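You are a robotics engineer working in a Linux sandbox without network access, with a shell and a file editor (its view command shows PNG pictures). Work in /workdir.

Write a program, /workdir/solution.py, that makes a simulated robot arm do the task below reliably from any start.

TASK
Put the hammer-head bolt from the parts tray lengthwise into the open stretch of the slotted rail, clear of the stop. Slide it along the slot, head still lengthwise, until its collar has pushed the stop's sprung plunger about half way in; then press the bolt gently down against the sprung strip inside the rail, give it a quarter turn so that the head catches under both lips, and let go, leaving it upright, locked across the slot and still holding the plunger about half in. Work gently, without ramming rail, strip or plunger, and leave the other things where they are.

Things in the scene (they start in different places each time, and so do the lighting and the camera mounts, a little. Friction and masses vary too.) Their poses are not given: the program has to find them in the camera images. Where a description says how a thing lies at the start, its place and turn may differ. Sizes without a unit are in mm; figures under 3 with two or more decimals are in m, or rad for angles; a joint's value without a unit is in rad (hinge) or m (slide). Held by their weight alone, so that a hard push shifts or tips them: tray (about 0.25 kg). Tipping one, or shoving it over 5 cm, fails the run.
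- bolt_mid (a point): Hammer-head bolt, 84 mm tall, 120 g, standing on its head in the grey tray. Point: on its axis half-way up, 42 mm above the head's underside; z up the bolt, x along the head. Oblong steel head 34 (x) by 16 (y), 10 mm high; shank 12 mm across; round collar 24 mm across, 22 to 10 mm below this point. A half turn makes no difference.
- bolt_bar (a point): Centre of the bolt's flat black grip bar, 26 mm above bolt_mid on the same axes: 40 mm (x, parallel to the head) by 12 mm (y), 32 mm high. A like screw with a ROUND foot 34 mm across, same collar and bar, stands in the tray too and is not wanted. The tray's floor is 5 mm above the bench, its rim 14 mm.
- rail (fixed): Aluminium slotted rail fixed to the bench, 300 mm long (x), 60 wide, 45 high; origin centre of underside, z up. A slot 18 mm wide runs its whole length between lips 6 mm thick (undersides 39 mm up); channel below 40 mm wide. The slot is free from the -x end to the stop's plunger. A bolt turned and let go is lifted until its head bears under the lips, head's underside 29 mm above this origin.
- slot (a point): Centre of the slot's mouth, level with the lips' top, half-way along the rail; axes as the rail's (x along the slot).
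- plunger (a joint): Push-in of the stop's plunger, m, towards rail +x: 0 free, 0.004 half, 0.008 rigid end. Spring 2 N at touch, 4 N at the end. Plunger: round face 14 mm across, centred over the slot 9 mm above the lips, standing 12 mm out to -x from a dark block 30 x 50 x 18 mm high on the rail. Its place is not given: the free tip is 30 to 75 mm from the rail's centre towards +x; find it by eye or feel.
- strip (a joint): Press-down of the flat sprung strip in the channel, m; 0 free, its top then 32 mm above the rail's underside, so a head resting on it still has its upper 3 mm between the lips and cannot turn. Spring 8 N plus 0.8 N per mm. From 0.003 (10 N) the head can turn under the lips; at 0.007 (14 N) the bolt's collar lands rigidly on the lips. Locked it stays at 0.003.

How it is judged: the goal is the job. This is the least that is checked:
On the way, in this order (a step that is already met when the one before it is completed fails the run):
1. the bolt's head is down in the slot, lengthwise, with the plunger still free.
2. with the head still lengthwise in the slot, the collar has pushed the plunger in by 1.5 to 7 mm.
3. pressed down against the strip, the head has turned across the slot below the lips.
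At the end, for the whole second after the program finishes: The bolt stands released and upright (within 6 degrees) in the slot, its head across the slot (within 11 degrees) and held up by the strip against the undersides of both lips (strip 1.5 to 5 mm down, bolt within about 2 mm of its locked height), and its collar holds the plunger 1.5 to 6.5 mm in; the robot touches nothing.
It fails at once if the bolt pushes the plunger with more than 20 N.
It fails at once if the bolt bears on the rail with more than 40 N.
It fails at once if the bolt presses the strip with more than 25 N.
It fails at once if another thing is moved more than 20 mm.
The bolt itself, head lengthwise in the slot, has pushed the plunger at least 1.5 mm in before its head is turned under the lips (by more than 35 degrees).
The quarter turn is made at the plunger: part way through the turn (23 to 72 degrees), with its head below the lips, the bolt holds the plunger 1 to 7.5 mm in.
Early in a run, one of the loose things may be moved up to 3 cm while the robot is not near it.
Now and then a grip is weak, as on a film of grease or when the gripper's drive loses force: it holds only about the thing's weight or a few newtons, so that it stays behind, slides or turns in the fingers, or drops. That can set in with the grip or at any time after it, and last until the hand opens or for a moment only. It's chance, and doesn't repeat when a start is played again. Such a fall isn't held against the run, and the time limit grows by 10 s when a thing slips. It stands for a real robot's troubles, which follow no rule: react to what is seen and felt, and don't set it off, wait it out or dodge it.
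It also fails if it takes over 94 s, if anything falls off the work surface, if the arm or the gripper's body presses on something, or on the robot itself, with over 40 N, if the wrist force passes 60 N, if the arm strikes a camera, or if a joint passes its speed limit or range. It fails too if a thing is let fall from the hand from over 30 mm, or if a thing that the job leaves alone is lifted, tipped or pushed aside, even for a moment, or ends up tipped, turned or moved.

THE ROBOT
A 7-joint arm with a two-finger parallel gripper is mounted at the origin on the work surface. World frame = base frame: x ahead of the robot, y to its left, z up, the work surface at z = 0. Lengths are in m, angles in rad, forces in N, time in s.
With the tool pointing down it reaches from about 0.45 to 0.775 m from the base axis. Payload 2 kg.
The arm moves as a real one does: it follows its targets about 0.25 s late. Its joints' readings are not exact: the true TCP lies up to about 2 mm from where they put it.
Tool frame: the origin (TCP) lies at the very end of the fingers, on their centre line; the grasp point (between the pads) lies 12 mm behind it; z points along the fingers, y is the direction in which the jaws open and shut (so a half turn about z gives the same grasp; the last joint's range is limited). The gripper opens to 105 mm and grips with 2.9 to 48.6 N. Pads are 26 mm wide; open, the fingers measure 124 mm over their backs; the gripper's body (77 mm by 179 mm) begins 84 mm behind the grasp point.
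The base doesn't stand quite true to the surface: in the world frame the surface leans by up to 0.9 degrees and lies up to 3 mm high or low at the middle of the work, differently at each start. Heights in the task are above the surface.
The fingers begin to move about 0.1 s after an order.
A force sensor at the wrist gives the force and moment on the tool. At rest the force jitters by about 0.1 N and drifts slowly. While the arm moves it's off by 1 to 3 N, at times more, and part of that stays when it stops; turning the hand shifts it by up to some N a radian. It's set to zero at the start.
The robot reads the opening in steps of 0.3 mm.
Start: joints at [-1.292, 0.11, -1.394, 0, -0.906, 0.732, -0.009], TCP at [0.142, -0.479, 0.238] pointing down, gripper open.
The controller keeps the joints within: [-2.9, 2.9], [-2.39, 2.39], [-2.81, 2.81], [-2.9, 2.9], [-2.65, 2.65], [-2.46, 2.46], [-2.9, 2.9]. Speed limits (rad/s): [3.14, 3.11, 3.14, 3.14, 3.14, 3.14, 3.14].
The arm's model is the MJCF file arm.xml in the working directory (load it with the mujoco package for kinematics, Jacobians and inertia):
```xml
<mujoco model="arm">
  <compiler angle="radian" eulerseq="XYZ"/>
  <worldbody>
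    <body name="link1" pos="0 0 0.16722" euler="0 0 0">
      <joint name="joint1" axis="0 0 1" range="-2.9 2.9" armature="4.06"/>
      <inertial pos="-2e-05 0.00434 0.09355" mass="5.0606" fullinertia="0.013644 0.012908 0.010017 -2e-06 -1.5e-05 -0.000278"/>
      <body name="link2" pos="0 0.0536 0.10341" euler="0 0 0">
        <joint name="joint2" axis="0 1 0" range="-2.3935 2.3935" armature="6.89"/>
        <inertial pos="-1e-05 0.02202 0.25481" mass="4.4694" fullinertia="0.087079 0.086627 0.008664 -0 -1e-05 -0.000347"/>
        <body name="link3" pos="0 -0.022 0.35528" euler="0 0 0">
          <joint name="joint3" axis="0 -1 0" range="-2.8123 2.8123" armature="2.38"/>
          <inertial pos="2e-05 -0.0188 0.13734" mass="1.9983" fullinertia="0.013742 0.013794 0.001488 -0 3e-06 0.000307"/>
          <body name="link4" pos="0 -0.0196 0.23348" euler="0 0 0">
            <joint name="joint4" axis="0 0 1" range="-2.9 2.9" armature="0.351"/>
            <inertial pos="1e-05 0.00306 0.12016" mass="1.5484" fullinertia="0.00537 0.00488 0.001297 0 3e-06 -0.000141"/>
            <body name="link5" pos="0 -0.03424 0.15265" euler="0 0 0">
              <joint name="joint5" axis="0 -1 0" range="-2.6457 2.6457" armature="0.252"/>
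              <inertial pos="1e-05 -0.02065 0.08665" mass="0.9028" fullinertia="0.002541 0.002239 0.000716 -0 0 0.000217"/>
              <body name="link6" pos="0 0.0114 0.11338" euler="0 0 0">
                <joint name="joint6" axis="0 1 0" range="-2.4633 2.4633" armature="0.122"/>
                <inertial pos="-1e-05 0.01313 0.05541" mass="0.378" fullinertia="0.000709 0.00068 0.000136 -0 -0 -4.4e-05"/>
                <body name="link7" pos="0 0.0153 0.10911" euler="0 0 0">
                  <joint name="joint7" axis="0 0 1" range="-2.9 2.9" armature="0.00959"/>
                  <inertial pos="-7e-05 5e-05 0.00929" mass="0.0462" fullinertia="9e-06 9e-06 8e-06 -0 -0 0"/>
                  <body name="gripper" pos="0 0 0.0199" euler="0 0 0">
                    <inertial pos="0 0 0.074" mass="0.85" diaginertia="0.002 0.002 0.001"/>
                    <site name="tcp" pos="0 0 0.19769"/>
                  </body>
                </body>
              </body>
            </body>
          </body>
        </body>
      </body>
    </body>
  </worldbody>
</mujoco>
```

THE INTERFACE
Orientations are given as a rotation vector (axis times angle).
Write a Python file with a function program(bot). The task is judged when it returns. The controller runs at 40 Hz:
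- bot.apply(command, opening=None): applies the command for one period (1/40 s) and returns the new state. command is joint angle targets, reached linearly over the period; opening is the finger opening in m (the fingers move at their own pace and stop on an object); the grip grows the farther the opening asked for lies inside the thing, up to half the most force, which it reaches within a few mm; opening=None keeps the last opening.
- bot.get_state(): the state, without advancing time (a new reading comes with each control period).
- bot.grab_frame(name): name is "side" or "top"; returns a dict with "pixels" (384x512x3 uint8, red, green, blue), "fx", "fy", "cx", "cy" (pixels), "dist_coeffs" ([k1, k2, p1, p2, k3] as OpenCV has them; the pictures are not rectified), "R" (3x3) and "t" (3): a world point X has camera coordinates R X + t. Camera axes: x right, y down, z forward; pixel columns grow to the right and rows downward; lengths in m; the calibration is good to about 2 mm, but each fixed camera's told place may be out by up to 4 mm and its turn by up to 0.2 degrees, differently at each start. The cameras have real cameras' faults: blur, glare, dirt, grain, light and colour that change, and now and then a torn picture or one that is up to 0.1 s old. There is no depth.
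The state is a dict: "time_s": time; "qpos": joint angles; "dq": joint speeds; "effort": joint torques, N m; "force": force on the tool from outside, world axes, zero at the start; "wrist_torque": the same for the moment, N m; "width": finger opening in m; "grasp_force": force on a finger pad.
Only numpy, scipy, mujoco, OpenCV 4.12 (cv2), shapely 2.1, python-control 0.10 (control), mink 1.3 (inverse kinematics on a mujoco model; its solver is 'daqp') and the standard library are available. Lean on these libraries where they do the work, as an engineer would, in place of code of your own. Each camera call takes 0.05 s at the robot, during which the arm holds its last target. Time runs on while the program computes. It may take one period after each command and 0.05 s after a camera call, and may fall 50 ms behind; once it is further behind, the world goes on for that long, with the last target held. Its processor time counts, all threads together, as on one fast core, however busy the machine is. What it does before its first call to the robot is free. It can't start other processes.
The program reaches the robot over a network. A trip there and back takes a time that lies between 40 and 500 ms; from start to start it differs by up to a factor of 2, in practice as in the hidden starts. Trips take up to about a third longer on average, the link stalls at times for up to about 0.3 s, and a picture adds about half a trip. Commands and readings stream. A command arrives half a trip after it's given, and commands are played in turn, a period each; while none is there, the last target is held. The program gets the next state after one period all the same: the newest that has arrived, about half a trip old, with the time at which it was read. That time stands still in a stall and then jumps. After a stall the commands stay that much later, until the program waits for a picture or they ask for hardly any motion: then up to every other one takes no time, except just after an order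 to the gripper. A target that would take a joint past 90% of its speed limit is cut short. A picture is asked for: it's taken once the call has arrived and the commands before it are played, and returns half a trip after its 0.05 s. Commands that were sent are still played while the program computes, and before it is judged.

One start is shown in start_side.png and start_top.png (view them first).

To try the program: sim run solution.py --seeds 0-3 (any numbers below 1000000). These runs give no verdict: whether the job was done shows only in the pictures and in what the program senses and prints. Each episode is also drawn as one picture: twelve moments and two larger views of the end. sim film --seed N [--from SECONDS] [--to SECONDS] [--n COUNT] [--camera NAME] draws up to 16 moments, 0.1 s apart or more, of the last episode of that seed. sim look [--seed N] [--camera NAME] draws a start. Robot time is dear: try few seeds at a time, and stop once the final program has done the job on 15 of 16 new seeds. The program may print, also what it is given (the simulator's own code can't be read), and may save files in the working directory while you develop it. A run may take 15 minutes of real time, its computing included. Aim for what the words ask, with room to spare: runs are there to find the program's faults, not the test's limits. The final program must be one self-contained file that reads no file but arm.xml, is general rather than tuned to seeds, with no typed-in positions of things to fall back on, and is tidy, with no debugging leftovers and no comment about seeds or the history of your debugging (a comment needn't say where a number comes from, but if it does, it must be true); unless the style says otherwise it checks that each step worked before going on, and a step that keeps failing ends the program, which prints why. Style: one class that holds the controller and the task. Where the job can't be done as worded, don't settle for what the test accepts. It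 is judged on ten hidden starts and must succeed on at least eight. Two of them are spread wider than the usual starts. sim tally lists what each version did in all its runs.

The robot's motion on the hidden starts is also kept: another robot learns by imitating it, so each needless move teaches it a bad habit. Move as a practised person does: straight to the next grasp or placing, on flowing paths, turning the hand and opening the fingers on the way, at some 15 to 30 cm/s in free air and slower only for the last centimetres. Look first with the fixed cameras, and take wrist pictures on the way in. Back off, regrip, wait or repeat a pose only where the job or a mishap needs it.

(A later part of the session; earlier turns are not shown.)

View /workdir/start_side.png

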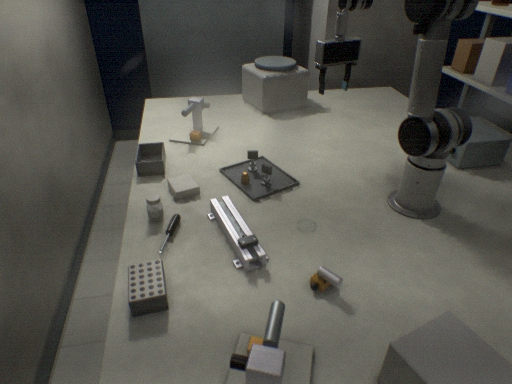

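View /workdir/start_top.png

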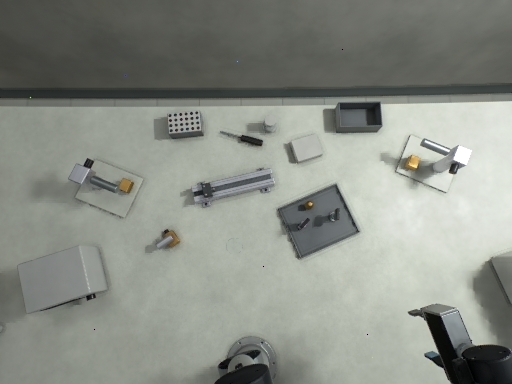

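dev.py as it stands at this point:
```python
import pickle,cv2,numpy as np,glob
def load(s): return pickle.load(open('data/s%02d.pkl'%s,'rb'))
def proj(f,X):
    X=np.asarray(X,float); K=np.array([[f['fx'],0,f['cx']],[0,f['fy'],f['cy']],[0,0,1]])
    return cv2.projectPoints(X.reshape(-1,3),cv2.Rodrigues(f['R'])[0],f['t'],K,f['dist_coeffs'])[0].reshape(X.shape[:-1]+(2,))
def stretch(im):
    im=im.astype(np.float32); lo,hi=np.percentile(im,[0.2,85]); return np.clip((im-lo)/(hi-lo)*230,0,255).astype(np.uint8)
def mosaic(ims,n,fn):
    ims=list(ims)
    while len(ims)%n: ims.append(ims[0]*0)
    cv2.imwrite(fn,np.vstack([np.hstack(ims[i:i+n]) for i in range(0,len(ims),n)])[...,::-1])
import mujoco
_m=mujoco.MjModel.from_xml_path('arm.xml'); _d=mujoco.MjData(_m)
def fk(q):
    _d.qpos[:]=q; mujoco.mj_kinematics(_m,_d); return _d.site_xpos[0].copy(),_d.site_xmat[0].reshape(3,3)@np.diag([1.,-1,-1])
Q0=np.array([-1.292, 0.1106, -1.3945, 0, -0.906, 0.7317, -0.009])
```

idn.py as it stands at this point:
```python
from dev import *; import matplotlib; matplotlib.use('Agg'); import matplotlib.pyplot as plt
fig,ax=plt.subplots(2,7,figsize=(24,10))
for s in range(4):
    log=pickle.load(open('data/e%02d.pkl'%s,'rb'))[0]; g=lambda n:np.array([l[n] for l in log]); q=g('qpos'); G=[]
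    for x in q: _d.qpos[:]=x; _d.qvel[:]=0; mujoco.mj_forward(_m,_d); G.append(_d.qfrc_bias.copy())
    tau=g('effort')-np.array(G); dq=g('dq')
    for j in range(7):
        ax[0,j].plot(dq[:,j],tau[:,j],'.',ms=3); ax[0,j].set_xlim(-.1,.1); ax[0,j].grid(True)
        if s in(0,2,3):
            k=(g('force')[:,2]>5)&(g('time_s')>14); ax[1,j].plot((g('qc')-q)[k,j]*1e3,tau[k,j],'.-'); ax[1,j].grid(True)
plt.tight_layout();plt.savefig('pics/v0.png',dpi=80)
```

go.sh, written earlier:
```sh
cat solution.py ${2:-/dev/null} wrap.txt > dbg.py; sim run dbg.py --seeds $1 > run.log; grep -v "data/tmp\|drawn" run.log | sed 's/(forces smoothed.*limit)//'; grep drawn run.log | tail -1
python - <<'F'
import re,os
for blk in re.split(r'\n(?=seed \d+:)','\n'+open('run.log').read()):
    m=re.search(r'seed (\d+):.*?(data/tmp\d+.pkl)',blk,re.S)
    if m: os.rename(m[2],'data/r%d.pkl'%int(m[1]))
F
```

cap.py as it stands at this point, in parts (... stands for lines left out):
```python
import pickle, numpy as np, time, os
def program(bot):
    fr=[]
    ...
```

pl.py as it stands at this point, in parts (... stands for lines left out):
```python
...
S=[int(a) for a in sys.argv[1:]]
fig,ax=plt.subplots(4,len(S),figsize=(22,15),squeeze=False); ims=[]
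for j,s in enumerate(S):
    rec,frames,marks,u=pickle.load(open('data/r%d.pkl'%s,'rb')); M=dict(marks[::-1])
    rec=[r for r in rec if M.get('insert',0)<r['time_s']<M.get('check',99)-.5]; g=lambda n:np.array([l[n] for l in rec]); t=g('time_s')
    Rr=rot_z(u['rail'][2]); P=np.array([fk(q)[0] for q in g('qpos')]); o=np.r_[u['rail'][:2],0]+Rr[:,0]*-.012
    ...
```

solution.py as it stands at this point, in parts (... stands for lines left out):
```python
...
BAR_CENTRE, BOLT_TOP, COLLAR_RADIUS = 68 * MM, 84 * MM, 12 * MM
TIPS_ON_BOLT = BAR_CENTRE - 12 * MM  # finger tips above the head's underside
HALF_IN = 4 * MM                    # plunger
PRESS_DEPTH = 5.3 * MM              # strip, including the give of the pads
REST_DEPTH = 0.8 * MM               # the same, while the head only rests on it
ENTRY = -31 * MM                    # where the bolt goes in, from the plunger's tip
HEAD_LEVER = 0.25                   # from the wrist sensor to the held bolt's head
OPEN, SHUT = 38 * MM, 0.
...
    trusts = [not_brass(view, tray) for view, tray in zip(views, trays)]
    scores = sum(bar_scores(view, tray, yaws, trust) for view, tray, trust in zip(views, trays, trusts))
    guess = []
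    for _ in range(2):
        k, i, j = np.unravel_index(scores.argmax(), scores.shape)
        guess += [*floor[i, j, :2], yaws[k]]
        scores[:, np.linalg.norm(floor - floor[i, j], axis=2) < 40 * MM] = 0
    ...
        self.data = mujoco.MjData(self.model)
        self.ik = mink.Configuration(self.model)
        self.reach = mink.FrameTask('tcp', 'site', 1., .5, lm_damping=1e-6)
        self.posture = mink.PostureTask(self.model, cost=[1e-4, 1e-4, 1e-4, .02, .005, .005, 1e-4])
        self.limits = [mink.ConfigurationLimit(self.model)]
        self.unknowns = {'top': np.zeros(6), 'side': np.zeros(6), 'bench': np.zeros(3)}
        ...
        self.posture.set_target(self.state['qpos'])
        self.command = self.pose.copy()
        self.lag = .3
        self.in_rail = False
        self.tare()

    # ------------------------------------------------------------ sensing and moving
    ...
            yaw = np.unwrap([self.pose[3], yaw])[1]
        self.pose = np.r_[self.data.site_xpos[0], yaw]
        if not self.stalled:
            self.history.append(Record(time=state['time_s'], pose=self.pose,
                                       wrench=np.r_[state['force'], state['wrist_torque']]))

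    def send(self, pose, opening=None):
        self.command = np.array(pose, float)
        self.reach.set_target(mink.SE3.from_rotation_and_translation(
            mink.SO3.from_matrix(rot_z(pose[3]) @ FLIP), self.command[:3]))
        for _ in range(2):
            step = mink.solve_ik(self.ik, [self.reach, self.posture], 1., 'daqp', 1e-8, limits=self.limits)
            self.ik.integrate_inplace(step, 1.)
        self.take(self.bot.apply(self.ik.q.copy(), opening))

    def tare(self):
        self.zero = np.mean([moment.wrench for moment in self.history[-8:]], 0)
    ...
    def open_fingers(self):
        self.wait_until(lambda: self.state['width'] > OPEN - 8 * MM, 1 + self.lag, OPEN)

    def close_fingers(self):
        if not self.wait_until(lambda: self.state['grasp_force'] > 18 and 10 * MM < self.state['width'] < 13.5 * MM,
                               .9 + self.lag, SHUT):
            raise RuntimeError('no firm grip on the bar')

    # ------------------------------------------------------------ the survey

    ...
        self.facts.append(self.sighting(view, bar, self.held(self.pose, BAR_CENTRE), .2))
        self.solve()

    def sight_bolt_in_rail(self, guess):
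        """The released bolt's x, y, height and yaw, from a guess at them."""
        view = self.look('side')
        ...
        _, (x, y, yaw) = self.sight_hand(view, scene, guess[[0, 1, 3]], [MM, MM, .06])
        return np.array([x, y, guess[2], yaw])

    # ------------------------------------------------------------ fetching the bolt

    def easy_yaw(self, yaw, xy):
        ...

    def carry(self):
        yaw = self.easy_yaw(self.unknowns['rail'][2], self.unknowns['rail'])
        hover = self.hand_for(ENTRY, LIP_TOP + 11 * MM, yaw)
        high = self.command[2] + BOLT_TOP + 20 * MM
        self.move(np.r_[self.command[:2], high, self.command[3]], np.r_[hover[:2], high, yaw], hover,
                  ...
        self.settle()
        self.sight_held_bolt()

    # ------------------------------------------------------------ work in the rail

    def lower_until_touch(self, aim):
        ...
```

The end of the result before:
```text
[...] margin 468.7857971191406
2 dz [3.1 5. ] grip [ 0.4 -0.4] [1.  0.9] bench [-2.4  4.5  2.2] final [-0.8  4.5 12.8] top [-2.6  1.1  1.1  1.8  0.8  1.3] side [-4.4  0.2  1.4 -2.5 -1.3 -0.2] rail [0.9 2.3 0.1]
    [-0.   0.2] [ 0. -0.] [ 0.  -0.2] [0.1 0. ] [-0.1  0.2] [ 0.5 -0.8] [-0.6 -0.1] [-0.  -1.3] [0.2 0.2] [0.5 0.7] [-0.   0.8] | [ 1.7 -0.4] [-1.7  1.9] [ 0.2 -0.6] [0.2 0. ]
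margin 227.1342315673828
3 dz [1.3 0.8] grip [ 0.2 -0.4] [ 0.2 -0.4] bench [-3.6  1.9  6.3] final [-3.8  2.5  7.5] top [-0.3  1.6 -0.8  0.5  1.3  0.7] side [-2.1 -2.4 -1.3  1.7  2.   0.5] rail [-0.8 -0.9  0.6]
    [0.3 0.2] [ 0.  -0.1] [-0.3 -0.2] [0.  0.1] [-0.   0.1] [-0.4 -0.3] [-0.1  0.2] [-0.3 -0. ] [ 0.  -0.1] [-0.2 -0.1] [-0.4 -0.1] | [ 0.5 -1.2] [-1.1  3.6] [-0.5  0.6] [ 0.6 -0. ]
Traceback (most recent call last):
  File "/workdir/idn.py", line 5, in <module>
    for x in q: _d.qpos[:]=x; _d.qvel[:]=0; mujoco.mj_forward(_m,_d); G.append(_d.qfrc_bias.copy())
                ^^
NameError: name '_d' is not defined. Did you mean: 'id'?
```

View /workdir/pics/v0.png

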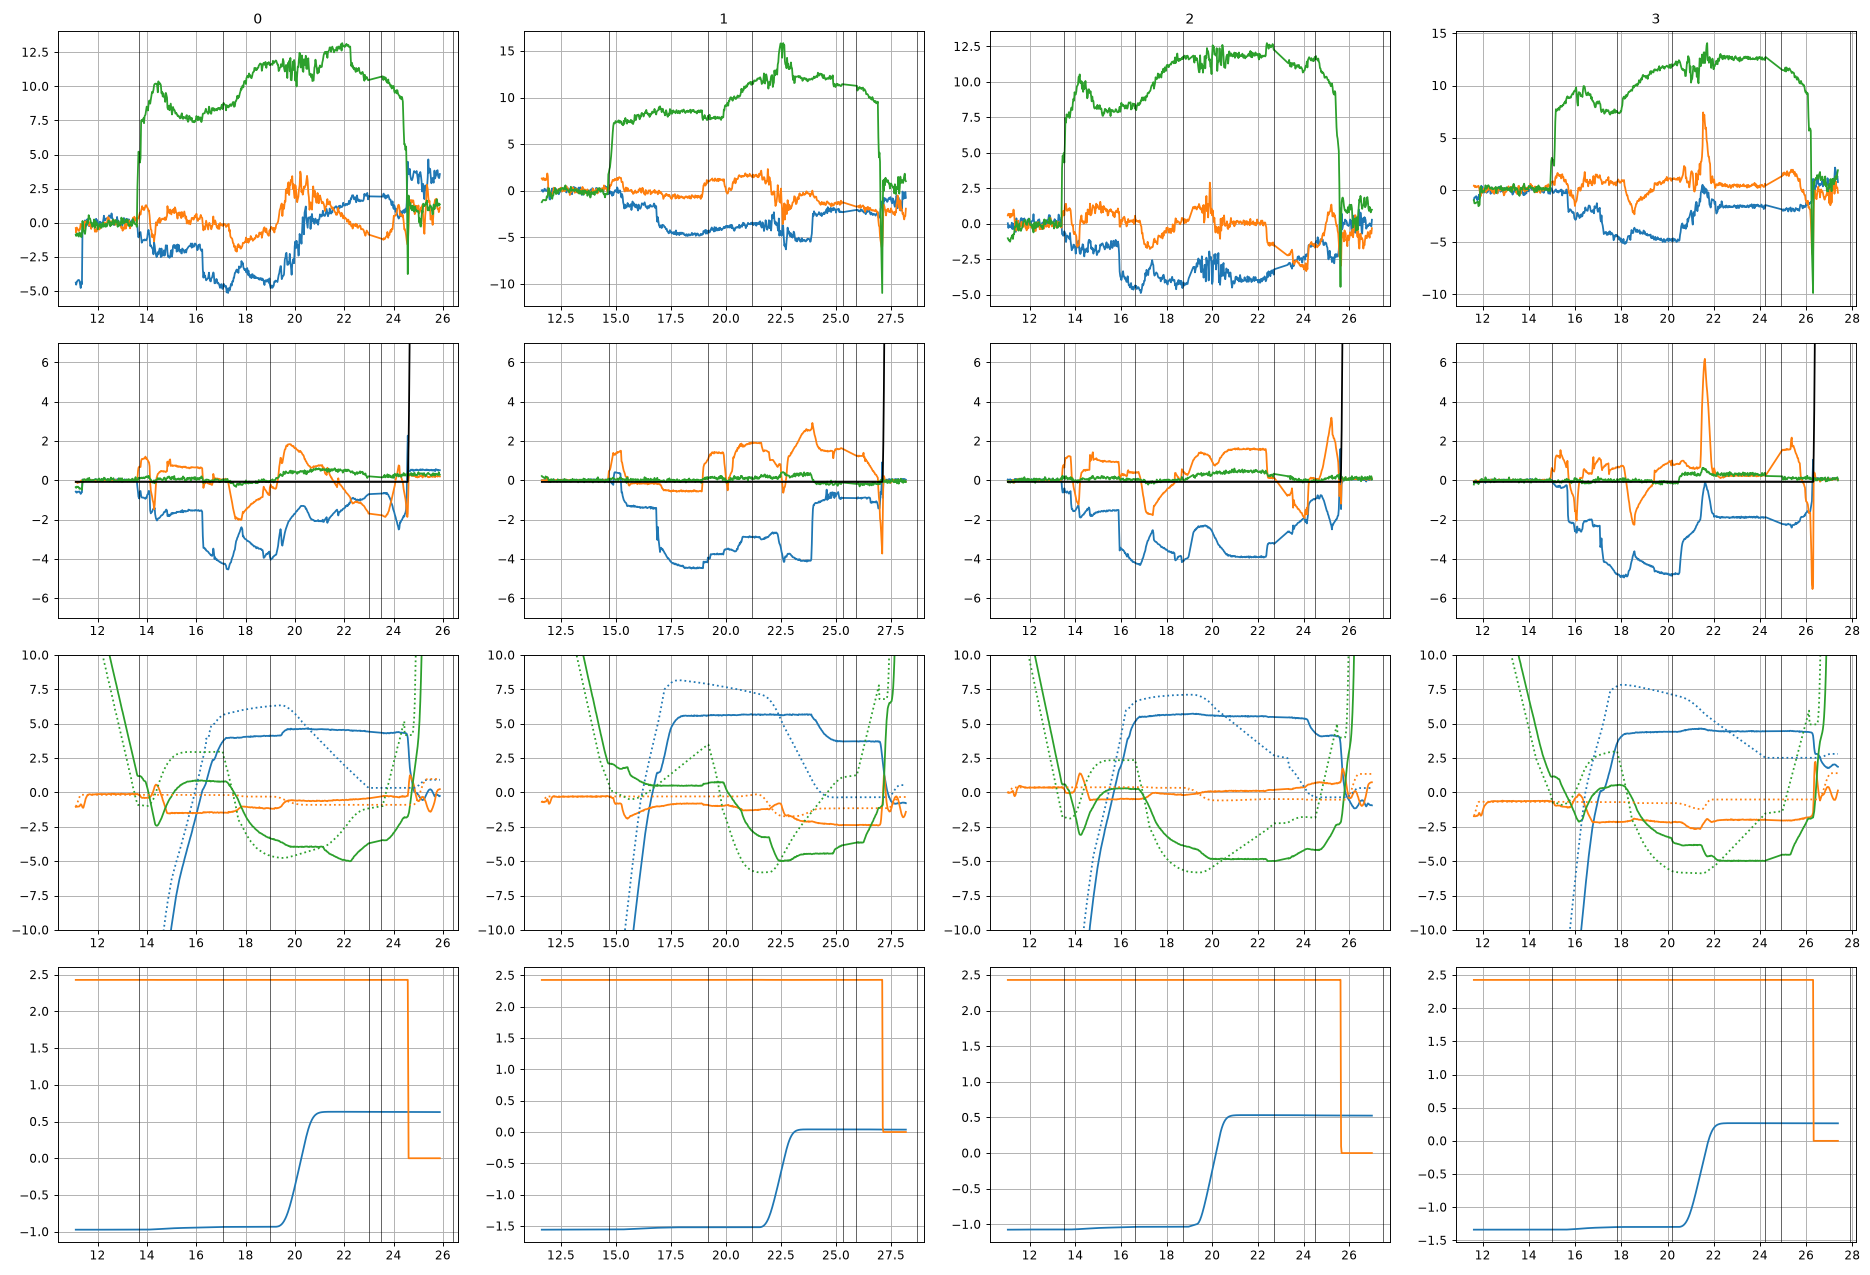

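```bash
cd /workdir; sed -i '1s/$/; from dev import _m,_d/' idn.py; python idn.py
```

View /workdir/pics/v0.png

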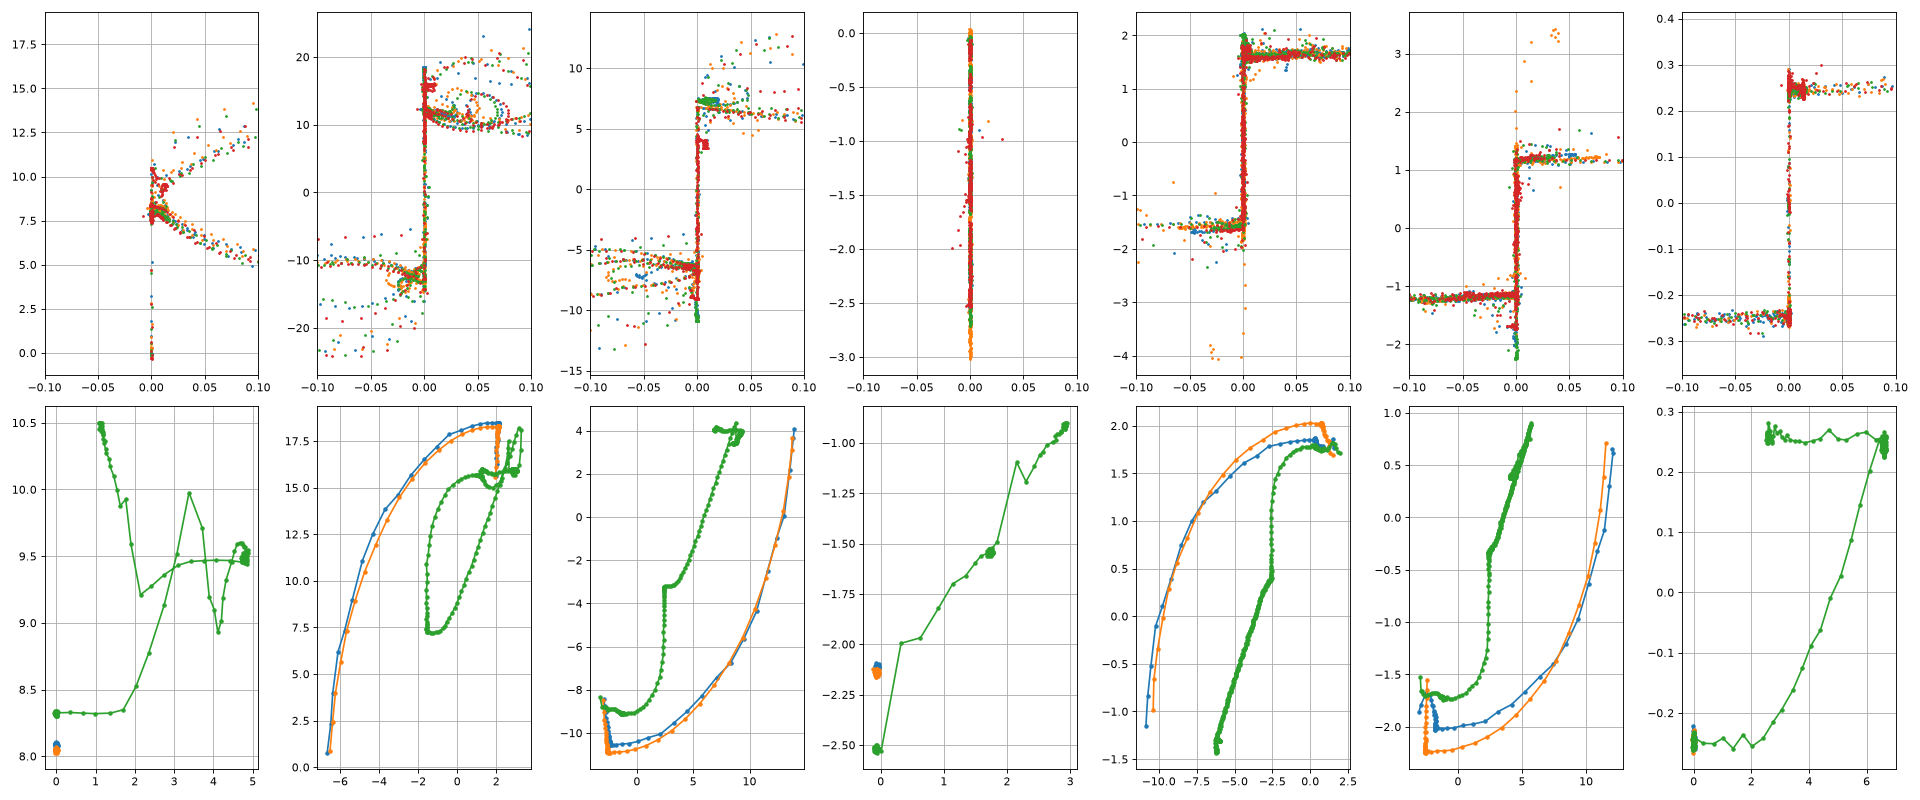

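```bash
cd /workdir; python - <<'E'
s=open('solution.py').read()
i=s.index("    # ------------------------------------------------------------ work in the rail")
s=s[:i]+'''    # ------------------------------------------------------------ moving in contact

    def begin_contact(self, touch):
        """Under load the arm stops making up for its joints' friction and falls short of its targets.
        From here on send() makes up for the friction, and guide() adds up the remaining shortfall."""
        self.data.qpos[:] = touch.qpos
        mujoco.mj_forward(self.model, self.data)
        self.friction_then = np.clip((touch.effort - self.data.qfrc_bias) / JOINT_FRICTION, -1, 1)
        self.friction_now = self.friction_then.copy()
        self.aim, self.aims = np.r_[touch.pose[:3], self.command[3]], []
        self.trim = np.r_[(self.command - self.aim)[:2], -1.5 * MM]

    def end_contact(self):
        self.friction_now = None
        self.command = self.pose.copy()

    def guide(self, target, speed, turn_rate=1.):
        """One period towards a pose, along the rail and in height; across it the hand yields to the slot."""
        across = self.rail_axes()[1]
        if not self.stalled:
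            gap = target - self.aim
            gap[:3] -= across * (gap[:3] @ across)
            self.aim = self.aim + gap / max(1, np.linalg.norm(gap[:3]) / speed / PERIOD, abs(gap[3]) / turn_rate / PERIOD)
            self.aims.append(self.aim)
            short = self.rail_axes() @ (self.aims[-int(self.lag / PERIOD):][0] - self.pose)[:3]
            short -= np.clip(short, -.2 * MM, .2 * MM)
            push = self.side_load() @ across
            short[1] = .4 * MM * (push - np.clip(push, -2.5, 2.5))
            self.trim = np.clip(self.trim + .4 * PERIOD / self.lag * short @ self.rail_axes(), -6 * MM, 6 * MM)
        self.send(self.aim + np.r_[self.trim, 0])
        self.guard_hold()
        if np.linalg.norm(self.side_load()) > 15 or self.load()[2] > 20:
            raise RuntimeError('the bolt jams in the rail')

    def guide_to(self, target, speed, watch=lambda: False):
        """Go on until the hand is there, or until watch() says so."""
        along = self.rail_axes()[0]
        gap = target - self.aim
        for _ in range(int((np.linalg.norm(gap[:3]) / speed + abs(gap[3]) + self.lag + .6) / PERIOD)):
            self.guide(target, speed)
            gap = target - self.pose
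            if watch() or max(abs(gap[:3] @ along), abs(gap[2])) < .6 * MM and abs(gap[3]) < .02:
                break

    def guard_strip(self, least=3.):
        if self.load(5)[2] < least:
            raise RuntimeError('the bolt gives way in the fingers')

    # ------------------------------------------------------------ work in the rail

    def lower_until_touch(self, aim):
        """Let the head down at `aim`, slowly near lips and strip; return the moment before the touch."""
        self.move(np.r_[aim[:2], min(self.command[2], aim[2] + LIP_TOP - STRIP_TOP + 8 * MM), aim[3]])
        self.tare()
        while self.command[2] > aim[2] - 9 * MM:
            self.guard_hold()
            if self.load(2)[2] > 2:
                return self.history[-3]
            overrun = 1.6 * MM if self.command[2] < aim[2] + 2 * MM else 2.2 * MM
            self.send(self.command - [0, 0, overrun / self.lag * PERIOD * (not self.stalled), 0])
        self.in_rail = True
        raise RuntimeError('the bolt gives way in the fingers')

    def yields(self, touch):
        """Whether what the head has touched gives way to a firm push, as the strip does and the lips don't."""
        self.move(np.r_[self.command[:2], touch.pose[2] - 3.2 * MM, self.command[3]])
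        self.wait_until(lambda: self.load()[2] > 13, self.lag + .2)
        return self.load()[2] < 12.5

    def insert(self):
        aim = self.hand_for(ENTRY, STRIP_TOP, nearest_half_turn(self.unknowns['rail'][2], self.command[3]))
        across, side = self.rail_axes()[1], 0
        for offset in np.array([0, 1.4, -1.4, 2.8, -2.8, 4.2, -4.2]) * MM:
            place = aim + np.r_[side * offset * across, 0]
            touch = self.lower_until_touch(place)
            if touch.pose[2] > aim[2] + 9 * MM:
                self.wait_until(lambda: False, self.lag + .15)
                if self.load()[2] < 2:      # it has only grazed a lip's edge
                    print('graze')
                    touch = self.lower_until_touch(place)
            height = touch.pose[2] - aim[2]
            print('touch', height * 1e3)
            if height < 5.5 * MM or height < 9 * MM and self.yields(touch):
                self.in_rail = True
                underside = self.held(touch.pose, 0.)
                self.facts.append(lambda u: (underside(u) - self.on_bench(u, underside(u), STRIP_TOP))[2:] / (.3 * MM))
                self.strip_z = touch.pose[2]
                self.begin_contact(touch)
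                self.guide(self.aim, MM)
                return self.solve()
            load = self.load(8)
            borne_at = (np.cross(UP, load[3:]) - HEAD_LEVER * load[:3]) @ across
            side = side or -np.sign(borne_at)
            print('lip', borne_at / load[2] * 1e3, load)
            self.move(np.r_[self.command[:2], touch.pose[2] + 5 * MM, aim[3]])
            self.settle()
        raise RuntimeError('the head does not go into the slot')

    def depth(self):
        """How far the held bolt's collar stands beyond the free plunger's tip."""
        return self.station(self.unknowns, self.held(self.pose, 0.)(self.unknowns)) + COLLAR_RADIUS

    def slide(self):
        """Slide with the head resting on the strip until the plunger's 2 N are felt, and on to half way."""
        along = self.rail_axes()[0]
        slope = self.unknowns['bench'][1:] @ along[:2]
        forward = np.r_[along + slope * UP, 0]
        origin = np.r_[self.pose[:2], self.strip_z - REST_DEPTH, self.aim[3]]
        origin, begun = origin - forward * self.depth(), self.depth()
        if begun > -10 * MM:
            self.guide_to(origin - forward * 12 * MM, 10 * MM)
        way, drag = [], []
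        while True:
            overrun = 2.2 * MM if self.depth() > -8 * MM else 3.5 * MM
            self.guide(origin + forward * 8 * MM, overrun / self.lag)
            if len(way) * PERIOD > self.lag + .5:
                self.guard_strip()
            way.append(self.depth())
            drag.append(-(3 * self.side_load() + self.load()[:3]) @ along / 4)
            before = [d for s, d in zip(way, drag) if way[-1] - 3 * MM < s < way[-1] - .7 * MM]
            if way[-1] > -4.5 * MM and before and drag[-1] > np.median(before) + 1.1:
                break
            if way[-1] > 5.5 * MM or len(way) * PERIOD > 30 * self.lag:
                raise RuntimeError('the plunger was not felt')
        print('plunger', way[-2] * 1e3)
        collar = self.held(self.history[-2].pose, 0.)
        self.facts.append(lambda u: [(self.station(u, collar(u)) + COLLAR_RADIUS) / (.3 * MM)])
        self.strip_z += slope * (way[-2] + HALF_IN - begun)
        target = origin + forward * (way[-2] + HALF_IN)
        self.guide_to(np.r_[target[:2], self.strip_z - REST_DEPTH, target[3]], 2.2 * MM / self.lag, self.guard_strip)

    def press(self):
        """The strip's force tells whether the head is well below the lips."""
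        for _ in range(3):
            self.guide_to(np.r_[self.aim[:2], self.strip_z - PRESS_DEPTH, self.aim[3]], 8 * MM,
                          lambda: self.load()[2] > 14)
            self.guard_strip(7)
            lacking = PRESS_FORCE - self.load(5)[2]
            print('press', self.load(5), (self.strip_z - self.pose[2]) * 1e3)
            if abs(lacking) < 1.1:
                return
            self.strip_z = self.pose[2] + PRESS_DEPTH - np.clip(lacking / STRIP_RATE, -2 * MM, 3 * MM)
        raise RuntimeError('the strip does not answer as it should')

    def skew(self, yaw):
        return nearest_half_turn(yaw - self.unknowns['rail'][2], 0)

    def turn(self):
        """Turn about the bolt's own axis until the head is across the slot, clockwise if the wrist has room."""
        first, skew = self.aim[3], self.skew(self.aim[3])
        sense = np.sign(skew) if abs(skew) > CAUGHT else (-1 if self.ik.q[6] < 1.1 else 1)
        angle = sense * np.pi / 2 - skew
        offset, across = self.unknowns[self.grip][0], self.rail_axes()[1]
        axis = self.aim[:3] + offset * rot_z(first)[:, 0]

        def watch():
            self.guard_strip(6)
            if abs(self.load()[5]) > .4 or self.state['width'] > 14 * MM:
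                raise RuntimeError('the head does not turn')

        for share in np.linspace(0, 1, 10 + int(35 * abs(angle))):
            yaw = first + angle * share ** 3 * (10 - 15 * share + 6 * share ** 2)
            target = np.r_[axis - offset * rot_z(yaw)[:, 0], yaw]
            self.aim = self.aim + np.r_[across * ((target - self.aim)[:3] @ across), 0]
            self.guide(target, 20 * MM, 2.)
            watch()
        self.guide_to(target, 10 * MM, lambda: watch() or abs(self.pose[3] - yaw) < .012)

    def centre(self):
        """Side-on, the camera shows where along the bar the fingers hold; put right what that has cost."""
        self.sight_held_bolt()
        print('depth', self.depth() * 1e3, 'grip', self.unknowns[self.grip] * 1e3, self.load(8))
        along, lacking = self.rail_axes()[0], HALF_IN - self.depth()
        if abs(lacking) > MM:
            self.guide_to(self.aim + np.r_[along * (lacking + (self.pose - self.aim)[:3] @ along), 0], 6 * MM,
                          self.guard_strip)

    def let_go(self):
        """Ease off until the lips take the strip's force, and open."""
        self.guide_to(np.r_[self.aim[:2], self.strip_z - 2.6 * MM, self.aim[3]], 5 * MM, lambda: self.load(2)[2] < 7)
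        print('caught', (self.strip_z - self.pose[2]) * 1e3, self.load(2)[2], self.depth() * 1e3)
        self.withdraw()

    def withdraw(self):
        """Open, draw the fingers up clear of the bar, and see how the bolt stands in the rail."""
        left = np.r_[self.held(self.pose, 0.)(self.unknowns)[:2], self.pose[3]]
        self.end_contact()
        self.open_fingers()
        self.move(self.command + [0, 0, 70 * MM, 0])
        self.settle()
        self.standing = self.sight_bolt_in_rail(left)
        self.holding = False

    def check(self):
        depth = self.station(self.unknowns, self.standing) + COLLAR_RADIUS
        askew = np.pi / 2 - abs(self.skew(self.standing[3]))
        report = f'the plunger is seen {depth / MM:.1f} mm in, the head {np.degrees(askew):.0f} degrees off square'
        if abs(depth - HALF_IN) > 2.2 * MM or askew > np.radians(9):
            raise RuntimeError(report)
        print(f'Locked: {report}.')

    def regrip(self):
        """Take hold afresh of the bolt that stands in the rail."""
        yaw = nearest_half_turn(self.standing[3], self.command[3])
        self.caught = abs(self.skew(yaw)) > CAUGHT
        if not self.caught:
            yaw -= self.skew(yaw)
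        grasp = np.r_[self.standing[:3] + TIPS_ON_BOLT * UP, yaw]
        self.tare()
        self.move(grasp + [0, 0, 45 * MM, 0], grasp, opening=OPEN, guard=self.guard_bump)
        self.settle()
        self.tare()
        self.close_fingers()
        self.new_grip()
        self.strip_z = self.pose[2] + (STRIP_TOP - LOCKED_AT) * self.caught
        self.begin_contact(self.history[-1])

    def recover(self):
        """Leave the bolt standing safely, ready for a new grip."""
        if self.in_rail and self.holding:
            if self.friction_now is not None and abs(self.skew(self.pose[3])) < CAUGHT and self.depth() > -6 * MM:
                away = self.pose + np.r_[-self.rail_axes()[0] * (self.depth() + 12 * MM), -self.skew(self.pose[3])]
                self.end_contact()
                self.move(away + [0, 0, MM, 0])
                self.settle()
            self.withdraw()
        elif not self.in_rail:
            self.open_fingers()

    def run(self):
        self.survey()
        for _ in range(TRIES):
            try:
                if self.in_rail:
                    self.regrip()
                else:
                    self.pick()
                    self.carry()
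                    self.insert()
                if not self.caught:
                    self.slide()
                self.press()
                self.turn()
                self.centre()
                self.let_go()
                return self.check()
            except RuntimeError as mishap:
                print(f'At {self.state["time_s"]:.1f} s: {mishap}.')
                self.recover()
        print(f'Giving up after {TRIES} tries.')


def program(bot):
    BoltLocker(bot).run()
'''
s=s.replace("ENTRY = -31","""PRESS_FORCE, STRIP_RATE = 11.6, 800.  # N at that depth; N/m
CAUGHT = np.radians(12)             # turned this far, the head stays under the lips
ENTRY = -31""").replace("TRIES = 4\n","""TRIES = 4

JOINT_FRICTION = np.array([8., 12., 6.8, 3., 1.6, 1.2, .25])         # N m
FRICTION_PLAY = np.array([3.4, 3.3, 3.6, 0., 2.8, 2.1, 0.]) * 1e-3   # rad of target that nearly overcome it
""")
a="REST_DEPTH = 0.8 * MM               # the same, while the head only rests on it\n"
s=s.replace(a,'').replace("CAUGHT = np",a.replace('the same','strip')+"CAUGHT = np").replace("PRESS_DEPTH = 5.3","PRESS_DEPTH = 5.2")
s=s.replace("        self.in_rail = False\n","        self.friction_now = None\n        self.holding = self.in_rail = self.caught = False\n")
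s=s.replace("""Record(time=state['time_s'], pose=self.pose,
""","""Record(time=state['time_s'], pose=self.pose, qpos=state['qpos'], effort=state['effort'],
""")
s=s.replace("""        for _ in range(2):
            step = mink""","""        before = self.ik.q.copy()
        for _ in range(2):
            step = mink""").replace("""        self.take(self.bot.apply(self.ik.q.copy(), opening))
""","""        joints = self.ik.q.copy()
        if self.friction_now is not None:
            self.friction_now = np.clip(self.friction_now + (joints - before) / 2e-4, -1, 1)
            joints += FRICTION_PLAY * (self.friction_now - self.friction_then)
        self.take(self.bot.apply(joints, opening))
""").replace("1e-4, .02, .005, .005","1e-4, .2, .005, .005")
s=s.replace("""            raise RuntimeError('no firm grip on the bar')
""","""            raise RuntimeError('no firm grip on the bar')
""").replace("""    def close_fingers(self):
""","""    def close_fingers(self):
        self.holding = True
""").replace("LIP_TOP + 11 * MM, yaw","LIP_TOP + 12 * MM, yaw")
i=s.index("    def sight_bolt_in_rail"); j=s.index("    # ------------------------------------------------------------ fetching")
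s=s[:i]+'''    def sight_bolt_in_rail(self, left):
        """The released bolt's underside and yaw, given the x, y and yaw at which the hand left it."""
        view = self.look('side')
        true, along = self.true(view), self.rail_axes()[0]

        def underside(p):
            return self.on_bench(self.unknowns, p, LOCKED_AT if abs(self.skew(p[2])) > CAUGHT else STRIP_TOP)

        def scene(p, *_):
            return self.rail_scene(view, draw(true, SUNK_BOLT, rot_z(p[2]), underside(p), '0 '))

        def drawing(view, p):
            return sum(scene(p), [])

        shifted = [left + np.r_[along[:2] * way, 0] for way in np.arange(-36, 10, 3) * MM]
        patches = [make_patch(true, scene(shifted[0])[1] + scene(shifted[-1])[1], margin=8, fine=4)]
        best = shifted[misfits(patches, drawing, shifted).argmin()]
        turned = [best + [0, 0, angle] for angle in np.radians(np.arange(-90, 90, 15))]
        best = fit(patches, drawing, turned[misfits(patches, drawing, turned).argmin()], [MM, MM, .06], (.7, 0, 0, 0))
        return np.r_[underside(best), best[2]]

'''+s[j:]
open('solution.py','w').write(s)
w=open('wrap.txt').read()
w=w.replace("    print(' '.join","""    if AUDIT and L.in_rail:
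        L.move(L.command+[0,0,.05,0],np.r_[rot_z(.55)@L.command[:3]+[0,0,.05],L.command[3]+.55]); L.settle(); marks.append(('audit',len(frames)))
        L.look('top'); L.look('side')
    print(' '.join""").replace("import pickle","AUDIT=True\nimport pickle")
open('wrap.txt','w').write(w)
E
cat > au.py <<'E'
import sys
from dev import *; from solution import *
np.set_printoptions(suppress=True,linewidth=220,precision=1); ims=[]
for s in map(int,sys.argv[1:]):
    rec,frames,marks,U=pickle.load(open('data/r%d.pkl'%s,'rb')); M=dict(marks)
    if 'audit' not in M: continue
    k=M['audit']; V=[corrected(make_view(n,[f[1] for f in frames[k+3*i:k+3*i+3]]),U[n]) for i,n in enumerate(('top','side'))]
    x,y,yaw=U['rail']; z=U['bench']@[1,x-.55,y+.05]; R=rot_z(yaw); out=[]
    for v in V:
        def dr(v,p):
            f=draw_rail(v,p[:4],z); b=draw(v,SUNK_BOLT,rot_z(yaw+np.pi/2+p[6]),np.r_[p[:2],z+.029]+R@[p[4]-.012,p[5],0],'0 ')
            st=[a for a in f if a[0].startswith(('plunger','block','stud'))]; return f[:-len(st)]+(st+b if v.name=='top' else b+st)
        p=np.r_[x,y,yaw,.05,.004,0,0]; P=make_patch(v,dr(v,p),margin=6); c=[p+np.eye(7)[3]*d for d in np.arange(-.024,.03,.005)]
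        p=fit([P],dr,c[misfits([P],dr,c,.7).argmin()],[MM,MM,.008,MM,MM,MM,.06],(1,.5,0,0,0,0)); out.append(np.r_[p[4:6]*1e3,np.degrees(p[6])])
        a,b=project(v,np.r_[x,y,z+.07]).round().astype(int); ims.append(cv2.resize(stretch(v.rgb[b-22:b+22,a-22:a+22]**.7),None,fx=5.3,fy=5.3,interpolation=cv2.INTER_CUBIC))
    print(s,'depth,lateral,skew  top',out[0],'side',out[1])
mosaic(ims,8,'pics/v2.png')
E
export OMP_NUM_THREADS=1 OPENBLAS_NUM_THREADS=1; bash go.sh 4-9; python au.py 4 5 6 7 8 9;  python pl.py 4 5 6 7
```

View /workdir/pics/v0.png

View /workdir/pics/v2.png

```text
seed 4: ran (30.4 s, 1.77 s of it while the program computed)
  peaks : {'wrist_N': 11.77, 'joint_speed': 0.56}
  printed:
    margin 333.4763946533203
    alike 0.9160880273521831
    touch 0.5318218655148144
    plunger 1.0942621926026634
    press [-1.6  -4.83 11.37 -1.1   0.43  0.01] 4.636923539886414
    depth 3.8060248453846026 grip [-0.44  0.09] [-2.13 -4.76 11.64 -0.85  0.43  0.04]
    caught 3.150671259819507 8.569066782767376 3.774821778224701
    Locked: the plunger is seen 2.1 mm in, the head 2 degrees off square.
    survey 0.0 pick 1.9 carry 6.6 insert 11.0 slide 14.5 press 17.7 turn 18.8 centre 20.7 let_go 21.3 check 25.1 audit 18
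seed 5: ran (29.49 s, 1.79 s of it while the program computed)
  peaks : {'wrist_N': 11.28, 'joint_speed': 0.56}
  printed:
    margin 340.5868835449219
    alike 0.9982560323189487
    touch 0.507277359138053
    plunger 0.26292571410647425
    press [-0.76 -4.68 11.15 -1.05  0.16 -0.  ] 4.620557635255887
    depth 4.643819848861776 grip [ 0.92 -1.06] [-2.32 -3.38 11.37 -0.92  0.55  0.07]
    caught 3.5609440365229754 9.41712271491209 5.076988795846585
    Locked: the plunger is seen 2.6 mm in, the head 1 degrees off square.
    survey 0.0 pick 1.9 carry 6.6 insert 11.2 slide 14.6 press 17.3 turn 18.4 centre 20.3 let_go 20.8 check 24.4 audit 18
seed 6: ran (31.18 s, 1.79 s of it while the program computed)
  peaks : {'wrist_N': 11.88, 'joint_speed': 0.56}
  printed:
    margin 337.35662841796875
    alike 0.9995626797892125
    touch -0.9248371940947242
    plunger 0.49140036100244444
    press [-0.59 -4.3  11.51 -0.98  0.28  0.02] 4.62974313076793
    depth 3.9707047227889367 grip [0.22 0.65] [-1.02 -1.84 11.69 -0.4   0.04  0.01]
    caught 3.3145849180837432 7.581989107921391 3.9795242942210085
    Locked: the plunger is seen 2.7 mm in, the head 1 degrees off square.
    survey 0.0 pick 2.1 carry 6.7 insert 11.1 slide 15.1 press 18.3 turn 19.5 centre 21.4 let_go 22.1 check 25.9 audit 18
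seed 7: ran (30.27 s, 1.84 s of it while the program computed)
  peaks : {'wrist_N': 11.41, 'joint_speed': 0.56}
  printed:
    margin 454.30389404296875
    alike 0.9892780455712108
    touch 2.0263932259899087
    plunger -2.1446710517299024
    press [-1.07 -4.36 11.32 -0.94  0.17  0.  ] 4.638688631208657
    depth 2.7634379113742598 grip [-1.02  0.8 ] [-0.37 -1.97 11.37 -0.7   0.39  0.03]
    caught 3.505374469763775 9.128168082808498 4.095039139760039
    Locked: the plunger is seen 2.1 mm in, the head 0 degrees off square.
    survey 0.0 pick 2.0 carry 7.0 insert 11.1 slide 14.8 press 17.5 turn 18.5 centre 20.4 let_go 21.4 check 25.2 audit 18
seed 8: ran (28.97 s, 1.86 s of it while the program computed)
  peaks : {'wrist_N': 11.71, 'joint_speed': 0.56}
  printed:
    margin 210.69854736328125
    alike 0.9650180266927647
    touch -0.20231819757568492
    plunger 0.42055395509487703
    press [ 0.55 -4.81 11.29 -1.15 -0.01  0.01] 4.624694242209141
    depth 4.1598389302075836 grip [ 1.28 -0.81] [-0.2  -5.72 11.7  -0.78  0.26  0.06]
    caught 3.2627732868186903 7.996827513213037 4.12047460977866
    Locked: the plunger is seen 4.3 mm in, the head 6 degrees off square.
    survey 0.0 pick 1.9 carry 7.4 insert 11.0 slide 14.5 press 17.1 turn 18.1 centre 19.9 let_go 20.5 check 24.2 audit 18
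seed 9: ran (35.28 s, 2.1 s of it while the program computed)
  peaks : {'wrist_N': 15.29, 'joint_speed': 0.56}
  printed:
    margin 360.8997802734375
    alike 0.9996715442792337
    touch -0.09873878026295246
    At 15.5 s: the bolt gives way in the fingers.
    plunger 3.749712322500718
    press [-1.05 -3.8  10.51 -0.91  0.35  0.  ] 4.6307554229937935
    depth 5.364505509339888 grip [-1.04  0.35] [-0.34 -0.5   9.99 -0.59  0.13 -0.02]
    caught 3.243618215348354 6.77686330799739 4.230332367368523
    Locked: the plunger is seen 4.4 mm in, the head 0 degrees off square.
    survey 0.0 pick 2.0 carry 6.8 insert 11.2 slide 14.7 recover 15.5 regrip 17.8 slide 19.7 press 22.4 turn 23.3 centre 25.2 let_go 26.8 check 30.2 audit 21
6 run
seed 9 drawn, picture: /workdir/pics/film_40_9.png
4 depth,lateral,skew  top [ 5.3 -1.3 -2. ] side [ 2.1 -0.9 -1. ]
5 depth,lateral,skew  top [ 3.4  0.2 -2.2] side [ 2.3 -0.2  0.5]
6 depth,lateral,skew  top [ 3.7 -4.  -2.1] side [ 2.2 -2.4  1.2]
7 depth,lateral,skew  top [ 3.8  0.6 -2.6] side [ 3.1 -1.1 -0. ]
8 depth,lateral,skew  top [ 3.8 -1.1  2.4] side [ 3.9 -1.2  5. ]
9 depth,lateral,skew  top [ 4.5 -3.5 -0.6] side [ 2.9 -3.8  3.1]
```

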